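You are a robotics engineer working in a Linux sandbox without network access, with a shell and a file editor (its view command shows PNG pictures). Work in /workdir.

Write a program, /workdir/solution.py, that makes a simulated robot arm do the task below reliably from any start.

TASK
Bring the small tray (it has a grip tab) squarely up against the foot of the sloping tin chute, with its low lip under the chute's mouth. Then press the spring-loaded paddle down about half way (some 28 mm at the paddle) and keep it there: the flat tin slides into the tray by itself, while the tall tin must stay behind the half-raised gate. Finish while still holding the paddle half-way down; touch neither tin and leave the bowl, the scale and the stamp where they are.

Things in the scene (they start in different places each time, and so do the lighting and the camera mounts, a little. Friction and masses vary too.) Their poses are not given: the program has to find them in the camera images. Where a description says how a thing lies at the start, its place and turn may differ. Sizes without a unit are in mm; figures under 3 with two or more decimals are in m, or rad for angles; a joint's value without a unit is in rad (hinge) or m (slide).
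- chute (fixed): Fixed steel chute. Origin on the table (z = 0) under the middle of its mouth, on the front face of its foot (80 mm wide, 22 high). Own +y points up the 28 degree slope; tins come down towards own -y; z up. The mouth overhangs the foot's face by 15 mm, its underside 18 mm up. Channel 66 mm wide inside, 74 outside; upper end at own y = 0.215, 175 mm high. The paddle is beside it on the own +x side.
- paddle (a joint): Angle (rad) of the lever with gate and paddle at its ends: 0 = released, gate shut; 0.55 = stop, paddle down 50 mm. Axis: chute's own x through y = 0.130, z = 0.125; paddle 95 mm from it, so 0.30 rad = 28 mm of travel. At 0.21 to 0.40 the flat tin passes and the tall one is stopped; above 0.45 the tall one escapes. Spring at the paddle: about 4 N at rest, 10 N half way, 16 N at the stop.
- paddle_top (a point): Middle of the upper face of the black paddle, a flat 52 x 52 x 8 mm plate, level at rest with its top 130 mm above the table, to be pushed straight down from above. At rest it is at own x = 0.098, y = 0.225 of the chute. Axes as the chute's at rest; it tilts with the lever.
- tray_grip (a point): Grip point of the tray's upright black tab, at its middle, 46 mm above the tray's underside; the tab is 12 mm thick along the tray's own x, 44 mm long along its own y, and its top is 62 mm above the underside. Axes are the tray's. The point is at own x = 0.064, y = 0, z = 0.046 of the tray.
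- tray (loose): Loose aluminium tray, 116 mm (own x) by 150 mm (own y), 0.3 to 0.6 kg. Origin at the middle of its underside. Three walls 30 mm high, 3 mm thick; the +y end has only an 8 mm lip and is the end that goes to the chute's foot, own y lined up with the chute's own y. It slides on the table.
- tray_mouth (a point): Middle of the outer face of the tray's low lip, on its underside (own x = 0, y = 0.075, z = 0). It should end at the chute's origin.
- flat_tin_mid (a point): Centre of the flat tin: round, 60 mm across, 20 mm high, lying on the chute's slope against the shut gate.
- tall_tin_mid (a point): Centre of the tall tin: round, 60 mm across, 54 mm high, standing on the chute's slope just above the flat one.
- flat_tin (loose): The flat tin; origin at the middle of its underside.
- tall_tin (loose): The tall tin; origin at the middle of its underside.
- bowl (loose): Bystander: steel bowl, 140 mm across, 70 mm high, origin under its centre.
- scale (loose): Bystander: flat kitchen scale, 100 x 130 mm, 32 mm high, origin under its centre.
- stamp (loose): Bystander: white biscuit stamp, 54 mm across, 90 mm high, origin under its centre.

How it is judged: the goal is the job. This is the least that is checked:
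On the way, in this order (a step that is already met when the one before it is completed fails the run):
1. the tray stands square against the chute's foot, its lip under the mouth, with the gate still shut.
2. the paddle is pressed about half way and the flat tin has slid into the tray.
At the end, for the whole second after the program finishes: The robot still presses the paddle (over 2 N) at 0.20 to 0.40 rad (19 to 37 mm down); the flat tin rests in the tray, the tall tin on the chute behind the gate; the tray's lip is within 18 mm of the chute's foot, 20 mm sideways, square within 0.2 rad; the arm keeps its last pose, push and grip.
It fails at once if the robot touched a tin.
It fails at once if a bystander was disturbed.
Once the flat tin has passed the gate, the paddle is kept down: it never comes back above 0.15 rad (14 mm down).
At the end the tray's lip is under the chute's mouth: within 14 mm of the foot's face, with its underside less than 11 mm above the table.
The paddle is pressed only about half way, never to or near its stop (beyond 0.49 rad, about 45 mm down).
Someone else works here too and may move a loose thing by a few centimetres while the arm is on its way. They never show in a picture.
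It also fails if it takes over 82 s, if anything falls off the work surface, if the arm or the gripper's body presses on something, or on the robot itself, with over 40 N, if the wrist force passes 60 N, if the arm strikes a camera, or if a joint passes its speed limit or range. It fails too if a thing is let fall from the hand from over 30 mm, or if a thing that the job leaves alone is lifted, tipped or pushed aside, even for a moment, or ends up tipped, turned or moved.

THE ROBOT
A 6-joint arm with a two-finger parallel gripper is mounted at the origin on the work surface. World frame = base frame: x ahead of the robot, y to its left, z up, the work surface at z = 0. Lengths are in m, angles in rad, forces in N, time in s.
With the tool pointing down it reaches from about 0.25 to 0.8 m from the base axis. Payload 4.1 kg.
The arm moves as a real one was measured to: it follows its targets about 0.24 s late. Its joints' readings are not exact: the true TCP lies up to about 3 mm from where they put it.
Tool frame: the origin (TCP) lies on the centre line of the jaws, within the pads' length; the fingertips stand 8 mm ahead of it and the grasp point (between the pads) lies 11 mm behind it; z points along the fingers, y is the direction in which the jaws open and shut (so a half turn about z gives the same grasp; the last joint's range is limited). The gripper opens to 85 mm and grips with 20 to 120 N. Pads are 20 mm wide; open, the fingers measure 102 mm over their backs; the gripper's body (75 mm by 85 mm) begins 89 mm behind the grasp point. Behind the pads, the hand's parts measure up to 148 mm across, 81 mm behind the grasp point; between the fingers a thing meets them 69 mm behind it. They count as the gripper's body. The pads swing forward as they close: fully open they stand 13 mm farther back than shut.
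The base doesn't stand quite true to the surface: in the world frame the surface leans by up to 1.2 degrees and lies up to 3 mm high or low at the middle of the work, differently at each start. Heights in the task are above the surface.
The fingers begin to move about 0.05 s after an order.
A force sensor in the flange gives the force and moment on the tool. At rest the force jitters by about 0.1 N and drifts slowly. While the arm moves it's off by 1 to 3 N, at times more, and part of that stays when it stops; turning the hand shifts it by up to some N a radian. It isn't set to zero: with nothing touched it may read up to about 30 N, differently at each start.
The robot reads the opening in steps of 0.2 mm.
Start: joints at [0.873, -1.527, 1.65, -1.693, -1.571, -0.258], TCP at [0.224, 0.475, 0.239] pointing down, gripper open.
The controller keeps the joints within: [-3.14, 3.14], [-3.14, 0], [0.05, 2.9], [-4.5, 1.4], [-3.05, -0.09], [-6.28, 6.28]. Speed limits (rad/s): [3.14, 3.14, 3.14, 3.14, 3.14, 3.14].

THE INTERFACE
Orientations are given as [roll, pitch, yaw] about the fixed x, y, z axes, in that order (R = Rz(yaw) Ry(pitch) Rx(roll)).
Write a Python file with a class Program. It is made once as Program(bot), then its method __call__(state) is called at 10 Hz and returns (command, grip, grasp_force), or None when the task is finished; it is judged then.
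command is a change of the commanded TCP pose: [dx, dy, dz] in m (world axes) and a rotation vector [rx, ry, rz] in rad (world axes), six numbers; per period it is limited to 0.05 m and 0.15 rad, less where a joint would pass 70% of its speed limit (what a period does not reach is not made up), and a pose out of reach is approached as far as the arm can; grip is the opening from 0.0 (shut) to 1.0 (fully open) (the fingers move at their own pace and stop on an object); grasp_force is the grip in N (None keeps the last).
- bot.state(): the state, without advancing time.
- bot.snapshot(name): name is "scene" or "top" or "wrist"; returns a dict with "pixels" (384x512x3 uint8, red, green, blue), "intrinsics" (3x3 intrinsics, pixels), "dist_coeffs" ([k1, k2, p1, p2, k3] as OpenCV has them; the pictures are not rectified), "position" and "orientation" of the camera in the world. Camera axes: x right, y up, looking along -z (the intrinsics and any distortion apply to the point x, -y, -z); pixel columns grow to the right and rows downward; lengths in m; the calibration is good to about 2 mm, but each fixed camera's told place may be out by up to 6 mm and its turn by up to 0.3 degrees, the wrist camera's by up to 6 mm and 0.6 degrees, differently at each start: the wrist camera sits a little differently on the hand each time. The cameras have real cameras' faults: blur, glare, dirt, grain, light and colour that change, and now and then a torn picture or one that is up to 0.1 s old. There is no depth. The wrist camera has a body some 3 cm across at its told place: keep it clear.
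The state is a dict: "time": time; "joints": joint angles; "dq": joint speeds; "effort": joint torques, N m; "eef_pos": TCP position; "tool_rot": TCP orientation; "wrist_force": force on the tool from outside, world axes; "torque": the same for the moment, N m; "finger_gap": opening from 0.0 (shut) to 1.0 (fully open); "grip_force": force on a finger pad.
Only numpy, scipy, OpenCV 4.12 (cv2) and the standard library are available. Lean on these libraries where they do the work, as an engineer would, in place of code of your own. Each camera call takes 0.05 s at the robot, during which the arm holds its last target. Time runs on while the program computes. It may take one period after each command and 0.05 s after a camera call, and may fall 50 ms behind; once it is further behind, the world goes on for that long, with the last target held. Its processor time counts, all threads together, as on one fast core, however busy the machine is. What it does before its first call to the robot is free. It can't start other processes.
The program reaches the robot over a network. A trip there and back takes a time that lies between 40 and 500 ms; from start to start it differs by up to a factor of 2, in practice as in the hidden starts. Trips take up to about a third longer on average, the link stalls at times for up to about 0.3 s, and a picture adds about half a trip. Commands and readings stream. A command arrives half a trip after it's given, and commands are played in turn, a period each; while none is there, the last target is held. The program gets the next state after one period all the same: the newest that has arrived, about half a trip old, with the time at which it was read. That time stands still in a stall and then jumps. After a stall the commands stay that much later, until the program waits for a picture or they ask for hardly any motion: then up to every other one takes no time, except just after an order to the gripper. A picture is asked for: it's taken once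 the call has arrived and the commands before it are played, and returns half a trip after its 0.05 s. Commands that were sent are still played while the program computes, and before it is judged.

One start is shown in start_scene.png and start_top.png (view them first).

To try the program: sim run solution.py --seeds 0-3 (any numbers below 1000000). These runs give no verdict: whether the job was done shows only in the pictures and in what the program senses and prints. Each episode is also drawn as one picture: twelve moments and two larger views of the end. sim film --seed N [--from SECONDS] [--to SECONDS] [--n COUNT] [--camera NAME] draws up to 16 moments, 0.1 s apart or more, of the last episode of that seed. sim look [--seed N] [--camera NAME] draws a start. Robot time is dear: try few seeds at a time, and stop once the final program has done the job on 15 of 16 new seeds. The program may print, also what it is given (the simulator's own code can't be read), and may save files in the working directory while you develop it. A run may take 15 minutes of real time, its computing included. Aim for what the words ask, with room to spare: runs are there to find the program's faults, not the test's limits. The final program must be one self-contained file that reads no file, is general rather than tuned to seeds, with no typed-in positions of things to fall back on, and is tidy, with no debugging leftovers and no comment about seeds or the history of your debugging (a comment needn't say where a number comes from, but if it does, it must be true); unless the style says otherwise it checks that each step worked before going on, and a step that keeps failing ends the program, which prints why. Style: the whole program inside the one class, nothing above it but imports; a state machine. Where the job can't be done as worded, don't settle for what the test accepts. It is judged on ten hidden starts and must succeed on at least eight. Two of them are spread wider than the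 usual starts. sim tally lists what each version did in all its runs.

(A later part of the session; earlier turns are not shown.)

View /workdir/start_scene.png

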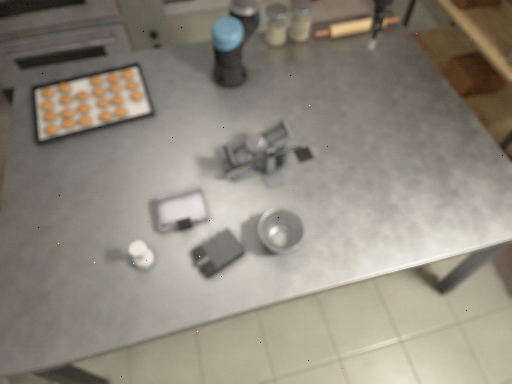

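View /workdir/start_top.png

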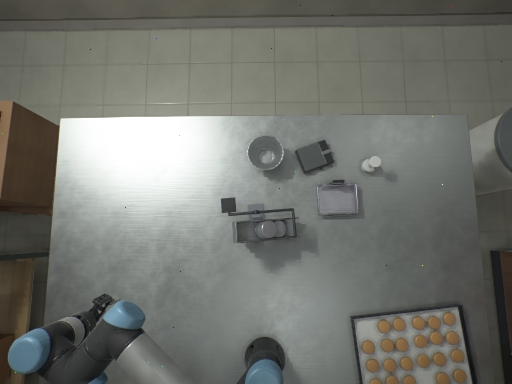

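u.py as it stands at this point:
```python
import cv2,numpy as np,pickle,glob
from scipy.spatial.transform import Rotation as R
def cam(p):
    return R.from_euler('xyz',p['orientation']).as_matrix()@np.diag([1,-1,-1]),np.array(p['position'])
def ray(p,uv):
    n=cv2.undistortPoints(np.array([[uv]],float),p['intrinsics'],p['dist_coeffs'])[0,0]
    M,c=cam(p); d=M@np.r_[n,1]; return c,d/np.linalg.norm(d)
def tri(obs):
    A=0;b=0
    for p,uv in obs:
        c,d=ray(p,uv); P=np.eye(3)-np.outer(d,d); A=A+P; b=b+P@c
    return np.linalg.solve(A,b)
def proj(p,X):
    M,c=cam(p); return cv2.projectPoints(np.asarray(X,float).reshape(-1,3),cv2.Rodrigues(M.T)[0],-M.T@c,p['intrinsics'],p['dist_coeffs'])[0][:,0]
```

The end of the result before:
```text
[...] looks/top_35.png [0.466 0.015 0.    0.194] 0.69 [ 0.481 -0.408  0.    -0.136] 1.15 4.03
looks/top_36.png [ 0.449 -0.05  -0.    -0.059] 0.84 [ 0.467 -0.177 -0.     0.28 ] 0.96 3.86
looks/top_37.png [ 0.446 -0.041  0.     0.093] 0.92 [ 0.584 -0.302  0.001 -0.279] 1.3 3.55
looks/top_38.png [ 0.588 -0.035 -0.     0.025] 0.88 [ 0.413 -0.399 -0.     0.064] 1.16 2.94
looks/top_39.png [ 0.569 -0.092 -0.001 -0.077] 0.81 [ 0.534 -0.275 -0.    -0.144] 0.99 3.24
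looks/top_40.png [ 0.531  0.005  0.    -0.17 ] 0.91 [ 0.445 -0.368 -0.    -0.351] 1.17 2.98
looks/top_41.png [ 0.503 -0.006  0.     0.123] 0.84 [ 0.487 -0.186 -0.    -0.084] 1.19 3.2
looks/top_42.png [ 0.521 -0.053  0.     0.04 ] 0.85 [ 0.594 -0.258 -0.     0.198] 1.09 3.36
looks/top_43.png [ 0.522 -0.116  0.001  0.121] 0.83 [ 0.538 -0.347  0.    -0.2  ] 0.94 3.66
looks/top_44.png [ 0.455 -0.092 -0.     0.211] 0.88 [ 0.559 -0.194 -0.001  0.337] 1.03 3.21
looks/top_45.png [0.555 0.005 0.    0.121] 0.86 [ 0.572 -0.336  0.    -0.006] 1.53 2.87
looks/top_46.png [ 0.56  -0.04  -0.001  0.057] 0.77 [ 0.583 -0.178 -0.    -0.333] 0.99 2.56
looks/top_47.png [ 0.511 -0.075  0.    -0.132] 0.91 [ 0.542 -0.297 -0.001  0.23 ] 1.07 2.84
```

```bash
cd /workdir; cat solution.py wrap.txt > dev.py; sim run dev.py --seeds 0
cat > pl.py <<'E'
import sys; from u import *
np.set_printoptions(suppress=True,linewidth=200)
d=pickle.load(open(sorted(glob.glob('data/r*'))[int(sys.argv[1])],'rb'))
for n,t,s in d['L']:
    if n in sys.argv[2:]: print(n[:6],round(s['time'],2),(t*1e3).round(1),((s['eef_pos']-t)*1e3).round(1),s['wrist_force'].round(1),s['torque'].round(2),round(s['finger_gap']*85,1),round(s['grip_force']))
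E
python3 pl.py -1 grip_tab find_table dock_tray press_paddle
```

```text
seed 0: ran (41.18 s, 3.03 s of it while the program computed)
  peaks (forces smoothed over 0.04 s; joint_speed as a share of its limit): {'wrist_N': 5.57, 'joint_speed': 0.4}
  printed:
    0.0 -> survey
    0.3 -> measure_chute
       fit [ 0.5065 -0.0452  0.0078 -0.1916] 0.89
       fit [ 0.5094 -0.0492  0.0068 -0.1897] 0.89
    8.1 -> measure_tray
       fit [ 0.4883 -0.3992  0.0006 -0.3723] 0.86
    11.1 -> approach_tab
       fit [ 0.4894 -0.3996  0.001  -0.3721] 0.77
    13.1 -> grip_tab
    grip_tab: the fingers shut to 6 mm, not on the tab; trying again
    18.6 -> measure_tray
       fit [ 0.489  -0.3996  0.0007 -0.3709] 0.88
    21.3 -> approach_tab
       fit [ 0.4901 -0.4     0.0011 -0.3706] 0.77
    23.2 -> grip_tab
    grip_tab: the fingers shut to 6 mm, not on the tab; trying again
    28.9 -> measure_tray
       fit [ 0.4898 -0.4001  0.0008 -0.3691] 0.88
    31.7 -> approach_tab
       fit [ 0.4909 -0.4004  0.0008 -0.3689] 0.77
    33.6 -> grip_tab
    Gave up in state grip_tab: the fingers shut to 6 mm, not on the tab, 3 times
    39.0 -> None
    log 17992162053 chute [ 0.51   -0.0457  0.0073 -0.1907] e [-0.0035 -0.0001  0.    ] gz None
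seed 0 drawn, picture: /workdir/pics/film_5_0.png
1 run
grip_t 13.38 [ 535.8 -453.9  108.2] [ -4.2 -10.4   7.5] [ 2.1  4.6 -6.7] [ 0.11 -0.12 -0.06] 38.2 0
grip_t 13.48 [ 544.3 -433.    93.3] [-12.7 -31.3  22.4] [ 1.9  4.7 -6.7] [ 0.11 -0.14 -0.06] 38.2 0
grip_t 13.58 [ 548.5 -422.6   85.8] [-16.5 -40.7  29. ] [ 1.8  3.7 -6.3] [ 0.01 -0.11 -0.04] 38.2 0
grip_t 13.68 [ 548.5 -422.6   85.8] [-13.8 -34.8  24.7] [ 2.   3.4 -6. ] [-0.03 -0.07 -0.03] 38.2 0
grip_t 13.78 [ 548.5 -422.6   85.8] [ -9.1 -23.4  16.5] [ 1.5  3.9 -6. ] [ 0.09 -0.12 -0.03] 38.2 0
grip_t 13.88 [ 548.5 -422.6   85.8] [ -5.1 -13.3   9.3] [ 1.2  5.2 -7.4] [ 0.19 -0.13 -0.04] 38.2 0
grip_t 13.98 [ 548.5 -422.6   85.8] [-2.2 -5.9  4.1] [ 1.4  4.6 -5.9] [ 0.16 -0.14 -0.05] 38.2 0
grip_t 14.08 [ 548.5 -422.6   85.8] [-1.  -2.7  2. ] [ 1.6  4.6 -6.3] [ 0.1  -0.12 -0.04] 38.2 0
grip_t 14.18 [ 548.5 -422.6   85.8] [-0.4 -1.2  0.8] [ 1.8  4.2 -6.6] [ 0.09 -0.12 -0.05] 38.2 0
grip_t 14.28 [ 548.5 -422.6   85.8] [-0.2 -0.5  0.4] [ 1.5  4.2 -6.8] [ 0.09 -0.11 -0.02] 38.2 0
grip_t 14.38 [ 548.5 -422.6   85.8] [-0.1 -0.2  0.2] [ 1.6  4.  -6.6] [ 0.08 -0.12 -0.04] 38.2 0
grip_t 14.48 [ 548.5 -422.6   82.8] [-0.  -0.1  3.1] [ 1.6  4.  -6.8] [ 0.08 -0.12 -0.04] 38.2 0
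grip_t 14.57 [ 548.5 -422.6   79.8] [-0. -0.  6.] [ 1.7  3.9 -6.6] [ 0.08 -0.11 -0.04] 38.2 0
grip_t 14.68 [ 548.5 -422.6   76.8] [ 0.  -0.   8.8] [ 1.5  4.2 -6.8] [ 0.1  -0.12 -0.05] 38.2 0
grip_t 14.78 [ 548.5 -422.6   75.6] [ 0.  -0.   8.7] [ 1.7  4.3 -6.3] [ 0.1  -0.12 -0.04] 38.2 0
grip_t 14.88 [ 548.5 -422.6   74.3] [ 0.  -0.   7.8] [ 1.7  3.8 -7. ] [ 0.1  -0.12 -0.05] 38.2 0
grip_t 14.98 [ 548.5 -422.6   72.1] [0.  0.  7.5] [ 1.4  4.6 -7. ] [ 0.11 -0.1  -0.04] 38.2 0
grip_t 15.08 [ 548.5 -422.6   69.6] [-0.  0.  8.] [ 1.4  4.8 -6.4] [ 0.1  -0.11 -0.05] 38.2 0
grip_t 15.18 [ 548.5 -422.6   67.5] [ 0.  -0.   8.4] [ 1.5  4.5 -6.2] [ 0.1  -0.09 -0.05] 38.2 0
grip_t 15.28 [ 548.5 -422.6   65.9] [ 0. -0.  8.] [ 2.   4.5 -6.6] [ 0.1  -0.12 -0.04] 38.2 0
grip_t 15.38 [ 548.5 -422.6   63.9] [ 0.  -0.   7.9] [ 1.6  3.9 -6.8] [ 0.09 -0.1  -0.05] 38.2 0
grip_t 15.47 [ 548.5 -422.6   61.8] [0.  0.  8.1] [ 1.6  4.3 -6.9] [ 0.11 -0.11 -0.04] 38.2 0
grip_t 15.58 [ 548.5 -422.6   59.8] [0.  0.  7.9] [ 2.1  3.9 -6.7] [ 0.08 -0.14 -0.05] 38.2 0
grip_t 15.68 [ 548.5 -422.6   57.7] [0.  0.  8.1] [ 2.8  4.6 -6.9] [ 0.11 -0.13 -0.05] 38.2 0
grip_t 15.78 [ 548.5 -422.6   55.8] [0. 0. 8.] [ 2.4  4.9 -6.8] [ 0.11 -0.12 -0.06] 38.2 0
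grip_t 15.88 [ 548.5 -422.6   53.7] [ 0.  -0.   8.2] [ 1.8  4.6 -6.5] [ 0.11 -0.09 -0.04] 38.2 0
grip_t 15.98 [ 548.5 -422.6   51.9] [0.  0.  7.8] [ 2.   5.  -6.7] [ 0.1  -0.11 -0.04] 38.2 0
grip_t 16.07 [ 548.5 -422.6   49.7] [0.  0.  8.2] [ 2.   4.5 -6.3] [ 0.1  -0.12 -0.04] 38.2 0
grip_t 16.18 [ 548.5 -422.6   47.9] [0.  0.  7.8] [ 1.8  4.2 -6.6] [ 0.11 -0.12 -0.04] 38.2 0
grip_t 16.28 [ 548.5 -422.6   46.8] [ 0. -0.  7.] [ 1.6  4.4 -6.7] [ 0.1  -0.11 -0.04] 38.2 0
grip_t 16.38 [ 548.5 -422.6   46.8] [ 0.  -0.   4.9] [ 1.2  4.2 -6.5] [ 0.09 -0.11 -0.04] 38.2 0
grip_t 16.48 [ 548.5 -422.6   46.8] [-0.  0.  3.] [ 2.3  4.4 -7. ] [ 0.12 -0.13 -0.04] 38.2 0
grip_t 16.57 [ 548.5 -422.6   46.8] [-0.   0.   1.7] [ 1.9  4.5 -6.9] [ 0.11 -0.12 -0.05] 38.2 0
grip_t 16.68 [ 548.5 -422.6   46.8] [-0.   0.   0.7] [ 1.5  4.8 -6.9] [ 0.1  -0.11 -0.05] 38.2 0
grip_t 16.78 [ 548.5 -422.6   46.8] [-0.   0.   0.3] [ 1.7  4.5 -6.9] [ 0.11 -0.12 -0.05] 38.2 0
grip_t 16.88 [ 548.5 -422.6   46.8] [0.  0.  0.2] [ 2.2  4.5 -6.7] [ 0.11 -0.12 -0.05] 38.2 0
grip_t 16.98 [ 548.5 -422.6   46.8] [0.  0.  0.1] [ 2.2  4.6 -6.5] [ 0.09 -0.13 -0.06] 38.2 0
grip_t 17.07 [ 548.5 -422.6   46.8] [-0.  0.  0.] [ 1.8  4.8 -6.9] [ 0.1  -0.13 -0.03] 38.2 0
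grip_t 17.18 [ 548.5 -422.6   46.8] [0. 0. 0.] [ 1.8  4.4 -6.7] [ 0.11 -0.12 -0.03] 38.2 0
grip_t 17.28 [ 548.5 -422.6   46.8] [-0.  0.  0.] [ 2.   4.7 -6.7] [ 0.11 -0.12 -0.06] 38.2 0
grip_t 17.38 [ 548.5 -422.6   46.8] [ 0. -0.  0.] [ 2.   4.4 -6.8] [ 0.11 -0.12 -0.05] 38.2 0
grip_t 17.48 [ 548.5 -422.6   46.8] [0. 0. 0.] [ 1.8  4.5 -7.1] [ 0.1  -0.12 -0.05] 29.9 0
grip_t 17.58 [ 548.5 -422.6   46.8] [-0.  0.  0.] [ 1.8  4.5 -6.7] [ 0.1  -0.13 -0.05] 15.0 0
grip_t 17.68 [ 548.5 -422.6   46.8] [ 0.1 -0.1  0.5] [ 0.3  5.3 -3.1] [ 0.32  0.15 -0.07] 6.3 91
grip_t 17.78 [ 548.5 -422.6   46.8] [ 0.1 -0.2  0.4] [ 0.8  5.  -2.6] [ 0.33  0.15 -0.07] 6.3 91
grip_t 17.88 [ 548.5 -422.6   46.8] [ 0.1 -0.1  0.4] [ 0.6  5.1 -2.7] [ 0.32  0.15 -0.06] 6.3 91
grip_t 17.98 [ 548.5 -422.6   46.8] [ 0.1 -0.1  0.5] [ 0.7  5.2 -2.8] [ 0.33  0.13 -0.07] 6.3 91
grip_t 18.08 [ 548.5 -422.6   46.8] [ 0.1 -0.1  0.5] [ 0.8  5.1 -2.9] [ 0.31  0.12 -0.07] 6.3 91
grip_t 18.18 [ 548.5 -422.6   46.8] [-0.  0.  0.] [ 1.7  4.1 -7.6] [ 0.11 -0.12 -0.04] 14.5 0
grip_t 18.28 [ 548.5 -422.6   46.8] [0. 0. 0.] [ 1.9  4.4 -7.3] [ 0.1  -0.12 -0.04] 29.5 0
grip_t 18.37 [ 548.5 -422.6   46.8] [-0.  0. -0.] [ 1.5  4.2 -7.1] [ 0.09 -0.12 -0.05] 38.2 0
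grip_t 18.48 [ 548.5 -422.6   46.8] [0. 0. 0.] [ 1.6  4.2 -7.3] [ 0.11 -0.13 -0.03] 38.2 0
grip_t 18.58 [ 548.5 -422.6   46.8] [0. 0. 0.] [ 1.7  4.1 -7.1] [ 0.1  -0.11 -0.04] 38.2 0
grip_t 23.5 [ 536.6 -454.3  108.3] [ -4.2 -10.4   7.4] [ 2.   4.5 -6.6] [ 0.1  -0.12 -0.06] 38.2 0
grip_t 23.6 [ 545.1 -433.4   93.4] [-12.7 -31.3  22.3] [ 1.8  4.8 -6.5] [ 0.11 -0.11 -0.05] 38.2 0
grip_t 23.7 [ 549.3 -423.    85.9] [-16.5 -40.9  29.2] [ 0.8  3.9 -5.7] [ 0.03 -0.09 -0.04] 38.2 0
grip_t 23.8 [ 549.3 -423.    85.9] [-14.2 -35.5  25.2] [ 2.1  3.8 -6.4] [-0.04 -0.06 -0.03] 38.2 0
grip_t 23.9 [ 549.3 -423.    85.9] [ -9.4 -24.2  17.1] [ 2.2  4.6 -7.1] [ 0.1  -0.11 -0.03] 38.2 0
grip_t 23.99 [ 549.3 -423.    85.9] [ -5.2 -13.7   9.6] [ 1.8  4.5 -7.3] [ 0.16 -0.17 -0.06] 38.2 0
grip_t 24.06 [ 549.3 -423.    85.9] [-3.2 -8.5  5.9] [ 1.5  4.9 -8.2] [ 0.15 -0.14 -0.03] 38.2 0
grip_t 24.06 [ 549.3 -423.    85.9] [-3.2 -8.5  5.9] [ 1.5  4.9 -8.2] [ 0.15 -0.14 -0.03] 38.2 0
grip_t 24.3 [ 549.3 -423.    85.9] [-0.5 -1.2  0.9] [ 2.1  3.9 -7. ] [ 0.09 -0.12 -0.04] 38.2 0
grip_t 24.39 [ 549.3 -423.    85.9] [-0.2 -0.6  0.4] [ 1.8  4.  -6.6] [ 0.08 -0.11 -0.05] 38.2 0
grip_t 24.5 [ 549.3 -423.    85.9] [-0.1 -0.2  0.2] [ 1.6  3.7 -6.7] [ 0.09 -0.11 -0.04] 38.2 0
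grip_t 24.6 [ 549.3 -423.    82.9] [-0.  -0.1  3.1] [ 1.8  4.2 -6.5] [ 0.09 -0.11 -0.04] 38.2 0
grip_t 24.69 [ 549.3 -423.    79.9] [-0.  -0.1  6.1] [ 1.6  4.2 -6.5] [ 0.08 -0.11 -0.02] 38.2 0
grip_t 24.8 [ 549.3 -423.    76.9] [ 0.  -0.   8.9] [ 1.5  4.7 -6.3] [ 0.11 -0.1  -0.03] 38.2 0
grip_t 24.89 [ 549.3 -423.    75.8] [ 0. -0.  9.] [ 1.6  4.5 -6.8] [ 0.09 -0.1  -0.04] 38.2 0
grip_t 25.0 [ 549.3 -423.    74.8] [ 0.  -0.   7.8] [ 1.5  4.1 -6.8] [ 0.08 -0.12 -0.04] 38.2 0
grip_t 25.1 [ 549.3 -423.    72.6] [0.  0.  7.5] [ 1.6  4.4 -7. ] [ 0.1  -0.1  -0.05] 38.2 0
grip_t 25.2 [ 549.3 -423.    70.1] [0.  0.  7.9] [ 1.9  4.4 -6.6] [ 0.11 -0.1  -0.04] 38.2 0
grip_t 25.3 [ 549.3 -423.    68. ] [-0.   0.   8.4] [ 1.7  4.3 -6.5] [ 0.1  -0.11 -0.04] 38.2 0
grip_t 25.4 [ 549.3 -423.    66.4] [0.  0.  8.3] [ 2.   4.3 -6.5] [ 0.09 -0.12 -0.05] 38.2 0
grip_t 25.5 [ 549.3 -423.    64.7] [ 0. -0.  8.] [ 2.   4.7 -6.5] [ 0.11 -0.12 -0.05] 38.2 0
grip_t 25.6 [ 549.3 -423.    62.6] [-0.  -0.   7.9] [ 2.1  3.9 -6.8] [ 0.12 -0.12 -0.04] 38.2 0
grip_t 25.7 [ 549.3 -423.    60.5] [ 0.  -0.   8.1] [ 1.5  4.1 -6. ] [ 0.1  -0.11 -0.06] 38.2 0
grip_t 25.8 [ 549.3 -423.    58.5] [0.  0.  8.1] [ 1.3  4.4 -6.5] [ 0.11 -0.1  -0.05] 38.2 0
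grip_t 25.89 [ 549.3 -423.    56.7] [ 0.  -0.   8.3] [ 1.7  4.8 -6.5] [ 0.09 -0.13 -0.04] 38.2 0
grip_t 26.0 [ 549.3 -423.    55. ] [ 0.  -0.   7.8] [ 1.8  4.5 -6.1] [ 0.12 -0.12 -0.04] 38.2 0
grip_t 26.1 [ 549.3 -423.    52.8] [0. 0. 8.] [ 2.   4.2 -5.8] [ 0.1  -0.12 -0.05] 38.2 0
grip_t 26.2 [ 549.3 -423.    50.8] [0.  0.  8.1] [ 1.3  3.9 -7.1] [ 0.09 -0.13 -0.05] 38.2 0
grip_t 26.3 [ 549.3 -423.    48.9] [ 0.  -0.   8.1] [ 1.9  4.6 -7.3] [ 0.11 -0.11 -0.04] 38.2 0
grip_t 26.4 [ 549.3 -423.    47. ] [ 0.  -0.   8.1] [ 1.8  4.  -6.5] [ 0.11 -0.1  -0.04] 38.2 0
grip_t 26.5 [ 549.3 -423.    46.9] [0.  0.  6.2] [ 1.5  4.5 -6.2] [ 0.1  -0.11 -0.05] 38.2 0
grip_t 26.6 [ 549.3 -423.    46.9] [0.  0.  4.2] [ 1.3  4.3 -6.4] [ 0.09 -0.09 -0.04] 38.2 0
grip_t 26.7 [ 549.3 -423.    46.9] [-0.   0.   2.3] [ 1.6  4.8 -6.9] [ 0.11 -0.11 -0.02] 38.2 0
grip_t 26.79 [ 549.3 -423.    46.9] [-0.   0.   1.2] [ 1.5  4.4 -7. ] [ 0.09 -0.13 -0.05] 38.2 0
grip_t 26.9 [ 549.3 -423.    46.9] [-0.   0.   0.5] [ 1.6  4.  -6.7] [ 0.08 -0.11 -0.05] 38.2 0
grip_t 26.92 [ 549.3 -423.    46.9] [-0.   0.   0.4] [ 1.8  4.3 -6.8] [ 0.1  -0.11 -0.05] 38.2 0
grip_t 26.92 [ 549.3 -423.    46.9] [-0.   0.   0.4] [ 1.8  4.3 -6.8] [ 0.1  -0.11 -0.05] 38.2 0
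grip_t 27.18 [ 549.3 -423.    46.9] [-0.  0.  0.] [ 1.9  4.3 -6.7] [ 0.09 -0.11 -0.05] 38.2 0
grip_t 27.3 [ 549.3 -423.    46.9] [-0.  0.  0.] [ 2.1  4.3 -6.8] [ 0.09 -0.11 -0.05] 38.2 0
grip_t 27.4 [ 549.3 -423.    46.9] [0. 0. 0.] [ 2.1  4.3 -6.7] [ 0.1  -0.11 -0.05] 38.2 0
grip_t 27.49 [ 549.3 -423.    46.9] [-0.  0. -0.] [ 2.2  4.6 -6.7] [ 0.1  -0.11 -0.05] 38.2 0
grip_t 27.6 [ 549.3 -423.    46.9] [-0.  0.  0.] [ 2.   4.2 -6.7] [ 0.1  -0.13 -0.04] 38.2 0
grip_t 27.7 [ 549.3 -423.    46.9] [ 0. -0.  0.] [ 2.1  4.2 -6.8] [ 0.09 -0.13 -0.03] 33.5 0
grip_t 27.8 [ 549.3 -423.    46.9] [-0.  0. -0.] [ 2.   4.4 -6.7] [ 0.09 -0.12 -0.03] 18.6 0
grip_t 27.9 [ 549.3 -423.    46.9] [ 0.1 -0.1  0.4] [ 0.3  4.9 -3.9] [ 0.24  0.2  -0.07] 6.3 91
grip_t 27.98 [ 549.3 -423.    46.9] [ 0.1 -0.2  0.5] [ 0.5  5.3 -2.2] [ 0.35  0.14 -0.08] 6.3 91
grip_t 28.1 [ 549.3 -423.    46.9] [ 0.1 -0.2  0.5] [ 0.9  5.3 -2.1] [ 0.34  0.13 -0.07] 6.3 91
grip_t 28.2 [ 549.3 -423.    46.9] [ 0.1 -0.2  0.5] [ 0.8  5.4 -2.4] [ 0.34  0.13 -0.08] 6.3 91
grip_t 28.3 [ 549.3 -423.    46.9] [ 0.1 -0.2  0.5] [ 0.8  5.6 -2.2] [ 0.34  0.13 -0.05] 6.3 91
grip_t 28.4 [ 549.3 -423.    46.9] [ 0.1 -0.   0.2] [ 2.   4.5 -9.3] [ 0.04 -0.29 -0.04] 11.1 18
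grip_t 28.42 [ 549.3 -423.    46.9] [0.  0.  0.1] [ 1.3  4.9 -6.8] [ 0.12 -0.11 -0.04] 13.3 0
grip_t 28.42 [ 549.3 -423.    46.9] [0.  0.  0.1] [ 1.3  4.9 -6.8] [ 0.12 -0.11 -0.04] 13.3 0
grip_t 28.7 [ 549.3 -423.    46.9] [-0.  0.  0.] [ 2.   4.5 -6.8] [ 0.1  -0.12 -0.06] 38.2 0
grip_t 28.79 [ 549.3 -423.    46.9] [ 0.  0. -0.] [ 2.1  4.7 -6.7] [ 0.11 -0.12 -0.04] 38.2 0
grip_t 28.9 [ 549.3 -423.    46.9] [0. 0. 0.] [ 2.   4.4 -6.7] [ 0.11 -0.12 -0.04] 38.2 0
grip_t 33.85 [ 537.5 -454.7  108.3] [ -4.2 -10.5   7.5] [ 1.8  4.6 -6.6] [ 0.1  -0.1  -0.06] 38.2 0
grip_t 33.95 [ 545.9 -433.8   93.4] [-12.7 -31.4  22.4] [ 1.9  4.7 -6.4] [ 0.1  -0.12 -0.07] 38.2 0
grip_t 34.05 [ 550.2 -423.3   85.9] [-16.3 -40.5  28.9] [ 1.8  3.9 -6.1] [ 0.03 -0.09 -0.05] 38.2 0
grip_t 34.14 [ 550.2 -423.3   85.9] [-14.  -35.3  25.1] [ 1.8  2.7 -5.8] [-0.02 -0.08 -0.05] 38.2 0
grip_t 34.25 [ 550.2 -423.3   85.9] [ -8.9 -23.1  16.3] [ 1.4  3.2 -6.6] [ 0.08 -0.11 -0.06] 38.2 0
grip_t 34.35 [ 550.2 -423.3   85.9] [ -4.6 -12.2   8.5] [ 2.9  4.6 -7.1] [ 0.16 -0.19 -0.04] 38.2 0
grip_t 34.45 [ 550.2 -423.3   85.9] [-2.1 -5.7  4. ] [ 1.4  4.4 -7. ] [ 0.14 -0.13 -0.05] 38.2 0
grip_t 34.55 [ 550.2 -423.3   85.9] [-0.9 -2.6  1.9] [ 1.2  4.5 -6.2] [ 0.11 -0.11 -0.04] 38.2 0
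grip_t 34.65 [ 550.2 -423.3   85.9] [-0.4 -1.1  0.8] [ 1.9  4.4 -6.2] [ 0.12 -0.11 -0.05] 38.2 0
grip_t 34.75 [ 550.2 -423.3   85.9] [-0.2 -0.5  0.4] [ 2.   4.5 -6.3] [ 0.1  -0.13 -0.03] 38.2 0
grip_t 34.85 [ 550.2 -423.3   82.9] [-0.1 -0.2  3.2] [ 1.9  4.4 -6.6] [ 0.1  -0.11 -0.05] 38.2 0
grip_t 34.95 [ 550.2 -423.3   79.9] [-0.  -0.1  6.1] [ 2.   4.1 -6.6] [ 0.1  -0.13 -0.04] 38.2 0
grip_t 35.05 [ 550.2 -423.3   76.9] [ 0.  -0.1  8.7] [ 1.9  4.1 -6.7] [ 0.1  -0.11 -0.04] 38.2 0
grip_t 35.15 [ 550.2 -423.3   75.6] [ 0.  -0.   8.6] [ 2.2  3.8 -6.9] [ 0.1  -0.13 -0.03] 38.2 0
grip_t 35.25 [ 550.2 -423.3   74.2] [ 0.  -0.   7.8] [ 1.5  4.  -5.8] [ 0.11 -0.11 -0.05] 38.2 0
grip_t 35.35 [ 550.2 -423.3   72. ] [-0.   0.   7.5] [ 2.   4.3 -5.8] [ 0.11 -0.12 -0.04] 38.2 0
grip_t 35.45 [ 550.2 -423.3   69.5] [-0.  0.  8.] [ 1.5  4.2 -6.6] [ 0.07 -0.11 -0.06] 38.2 0
grip_t 35.55 [ 550.2 -423.3   67.4] [ 0.  -0.   8.2] [ 1.8  4.1 -6.2] [ 0.1  -0.13 -0.04] 38.2 0
grip_t 35.65 [ 550.2 -423.3   65.6] [0. 0. 8.] [ 2.   4.5 -6.7] [ 0.11 -0.13 -0.04] 38.2 0
grip_t 35.75 [ 550.2 -423.3   63.6] [0.  0.  7.8] [ 1.7  4.5 -6.8] [ 0.1  -0.11 -0.04] 38.2 0
grip_t 35.85 [ 550.2 -423.3   61.5] [-0.  -0.   7.9] [ 1.3  4.7 -6.5] [ 0.11 -0.1  -0.05] 38.2 0
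grip_t 35.95 [ 550.2 -423.3   59.4] [0. 0. 8.] [ 1.9  4.9 -6.1] [ 0.12 -0.12 -0.04] 38.2 0
grip_t 36.05 [ 550.2 -423.3   57.4] [-0. -0.  8.] [ 2.1  4.4 -5.9] [ 0.12 -0.12 -0.05] 38.2 0
grip_t 36.15 [ 550.2 -423.3   55.4] [0.  0.  7.9] [ 1.5  4.6 -6.3] [ 0.11 -0.13 -0.05] 38.2 0
grip_t 36.25 [ 550.2 -423.3   53.3] [0. 0. 8.] [ 2.   4.6 -6.6] [ 0.11 -0.13 -0.04] 38.2 0
grip_t 36.34 [ 550.2 -423.3   51.3] [-0.  -0.   8.2] [ 1.7  4.2 -6.7] [ 0.11 -0.12 -0.05] 38.2 0
grip_t 36.45 [ 550.2 -423.3   49.5] [0.  0.  7.9] [ 1.5  4.3 -6.8] [ 0.11 -0.11 -0.03] 38.2 0
grip_t 36.54 [ 550.2 -423.3   47.3] [ 0.  -0.   8.1] [ 2.   4.4 -6.6] [ 0.11 -0.12 -0.04] 38.2 0
grip_t 36.65 [ 550.2 -423.3   46.9] [-0.   0.   6.4] [ 1.5  4.4 -7. ] [ 0.1  -0.1  -0.05] 38.2 0
grip_t 36.75 [ 550.2 -423.3   46.9] [ 0.  -0.   4.4] [ 1.4  4.4 -6.8] [ 0.09 -0.11 -0.03] 38.2 0
grip_t 36.85 [ 550.2 -423.3   46.9] [-0.   0.   2.5] [ 1.7  4.4 -6. ] [ 0.1  -0.13 -0.05] 38.2 0
grip_t 36.95 [ 550.2 -423.3   46.9] [-0.   0.   1.2] [ 2.5  5.  -6.3] [ 0.11 -0.11 -0.05] 38.2 0
grip_t 37.05 [ 550.2 -423.3   46.9] [-0.   0.   0.6] [ 2.1  4.4 -6.7] [ 0.1  -0.15 -0.05] 38.2 0
grip_t 37.15 [ 550.2 -423.3   46.9] [-0.   0.   0.3] [ 1.9  4.3 -6.3] [ 0.1  -0.12 -0.05] 38.2 0
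grip_t 37.24 [ 550.2 -423.3   46.9] [0.  0.  0.1] [ 1.8  4.4 -6.6] [ 0.1  -0.11 -0.05] 38.2 0
grip_t 37.35 [ 550.2 -423.3   46.9] [-0.  0.  0.] [ 1.7  4.4 -6.5] [ 0.1  -0.13 -0.05] 38.2 0
grip_t 37.45 [ 550.2 -423.3   46.9] [-0.  0.  0.] [ 2.   4.4 -6.7] [ 0.08 -0.12 -0.04] 38.2 0
grip_t 37.55 [ 550.2 -423.3   46.9] [0. 0. 0.] [ 2.3  4.2 -6.5] [ 0.1  -0.13 -0.05] 38.2 0
grip_t 37.64 [ 550.2 -423.3   46.9] [0. 0. 0.] [ 2.2  4.1 -6.4] [ 0.1  -0.12 -0.04] 38.2 0
grip_t 37.74 [ 550.2 -423.3   46.9] [ 0. -0.  0.] [ 1.8  4.2 -6.3] [ 0.11 -0.11 -0.04] 38.2 0
grip_t 37.84 [ 550.2 -423.3   46.9] [0. 0. 0.] [ 2.3  4.3 -6.3] [ 0.09 -0.12 -0.05] 28.7 0
grip_t 37.95 [ 550.2 -423.3   46.9] [-0.  0.  0.] [-6.   7.3 -0.3] [ 0.94  2.12 -0.09] 12.5 3
grip_t 38.05 [ 550.2 -423.3   46.9] [ 0.1 -0.1  0.5] [ 0.7  4.9 -2.1] [ 0.34  0.13 -0.07] 6.3 91
grip_t 38.15 [ 550.2 -423.3   46.9] [ 0.1 -0.1  0.5] [ 0.9  5.1 -2. ] [ 0.33  0.14 -0.07] 6.3 91
grip_t 38.23 [ 550.2 -423.3   46.9] [ 0.1 -0.2  0.5] [ 0.9  5.1 -2.1] [ 0.35  0.11 -0.08] 6.3 91
grip_t 38.35 [ 550.2 -423.3   46.9] [ 0.1 -0.2  0.5] [ 1.   5.2 -2. ] [ 0.34  0.11 -0.07] 6.3 91
grip_t 38.45 [ 550.2 -423.3   46.9] [ 0.1 -0.2  0.5] [ 0.8  5.3 -2.2] [ 0.33  0.13 -0.07] 6.3 91
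grip_t 38.55 [ 550.2 -423.3   46.9] [-0.  0. -0.] [ 2.   4.7 -6.6] [ 0.11 -0.12 -0.06] 17.0 0
grip_t 38.65 [ 550.2 -423.3   46.9] [-0.  0. -0.] [ 2.   4.7 -6.8] [ 0.1  -0.13 -0.04] 31.9 0
grip_t 38.75 [ 550.2 -423.3   46.9] [0. 0. 0.] [ 2.   4.7 -6.8] [ 0.1  -0.13 -0.05] 38.2 0
grip_t 38.85 [ 550.2 -423.3   46.9] [0. 0. 0.] [ 2.1  4.5 -6.9] [ 0.1  -0.11 -0.06] 38.2 0
grip_t 38.95 [ 550.2 -423.3   46.9] [0. 0. 0.] [ 2.   4.7 -6.6] [ 0.1  -0.12 -0.05] 38.2 0
```

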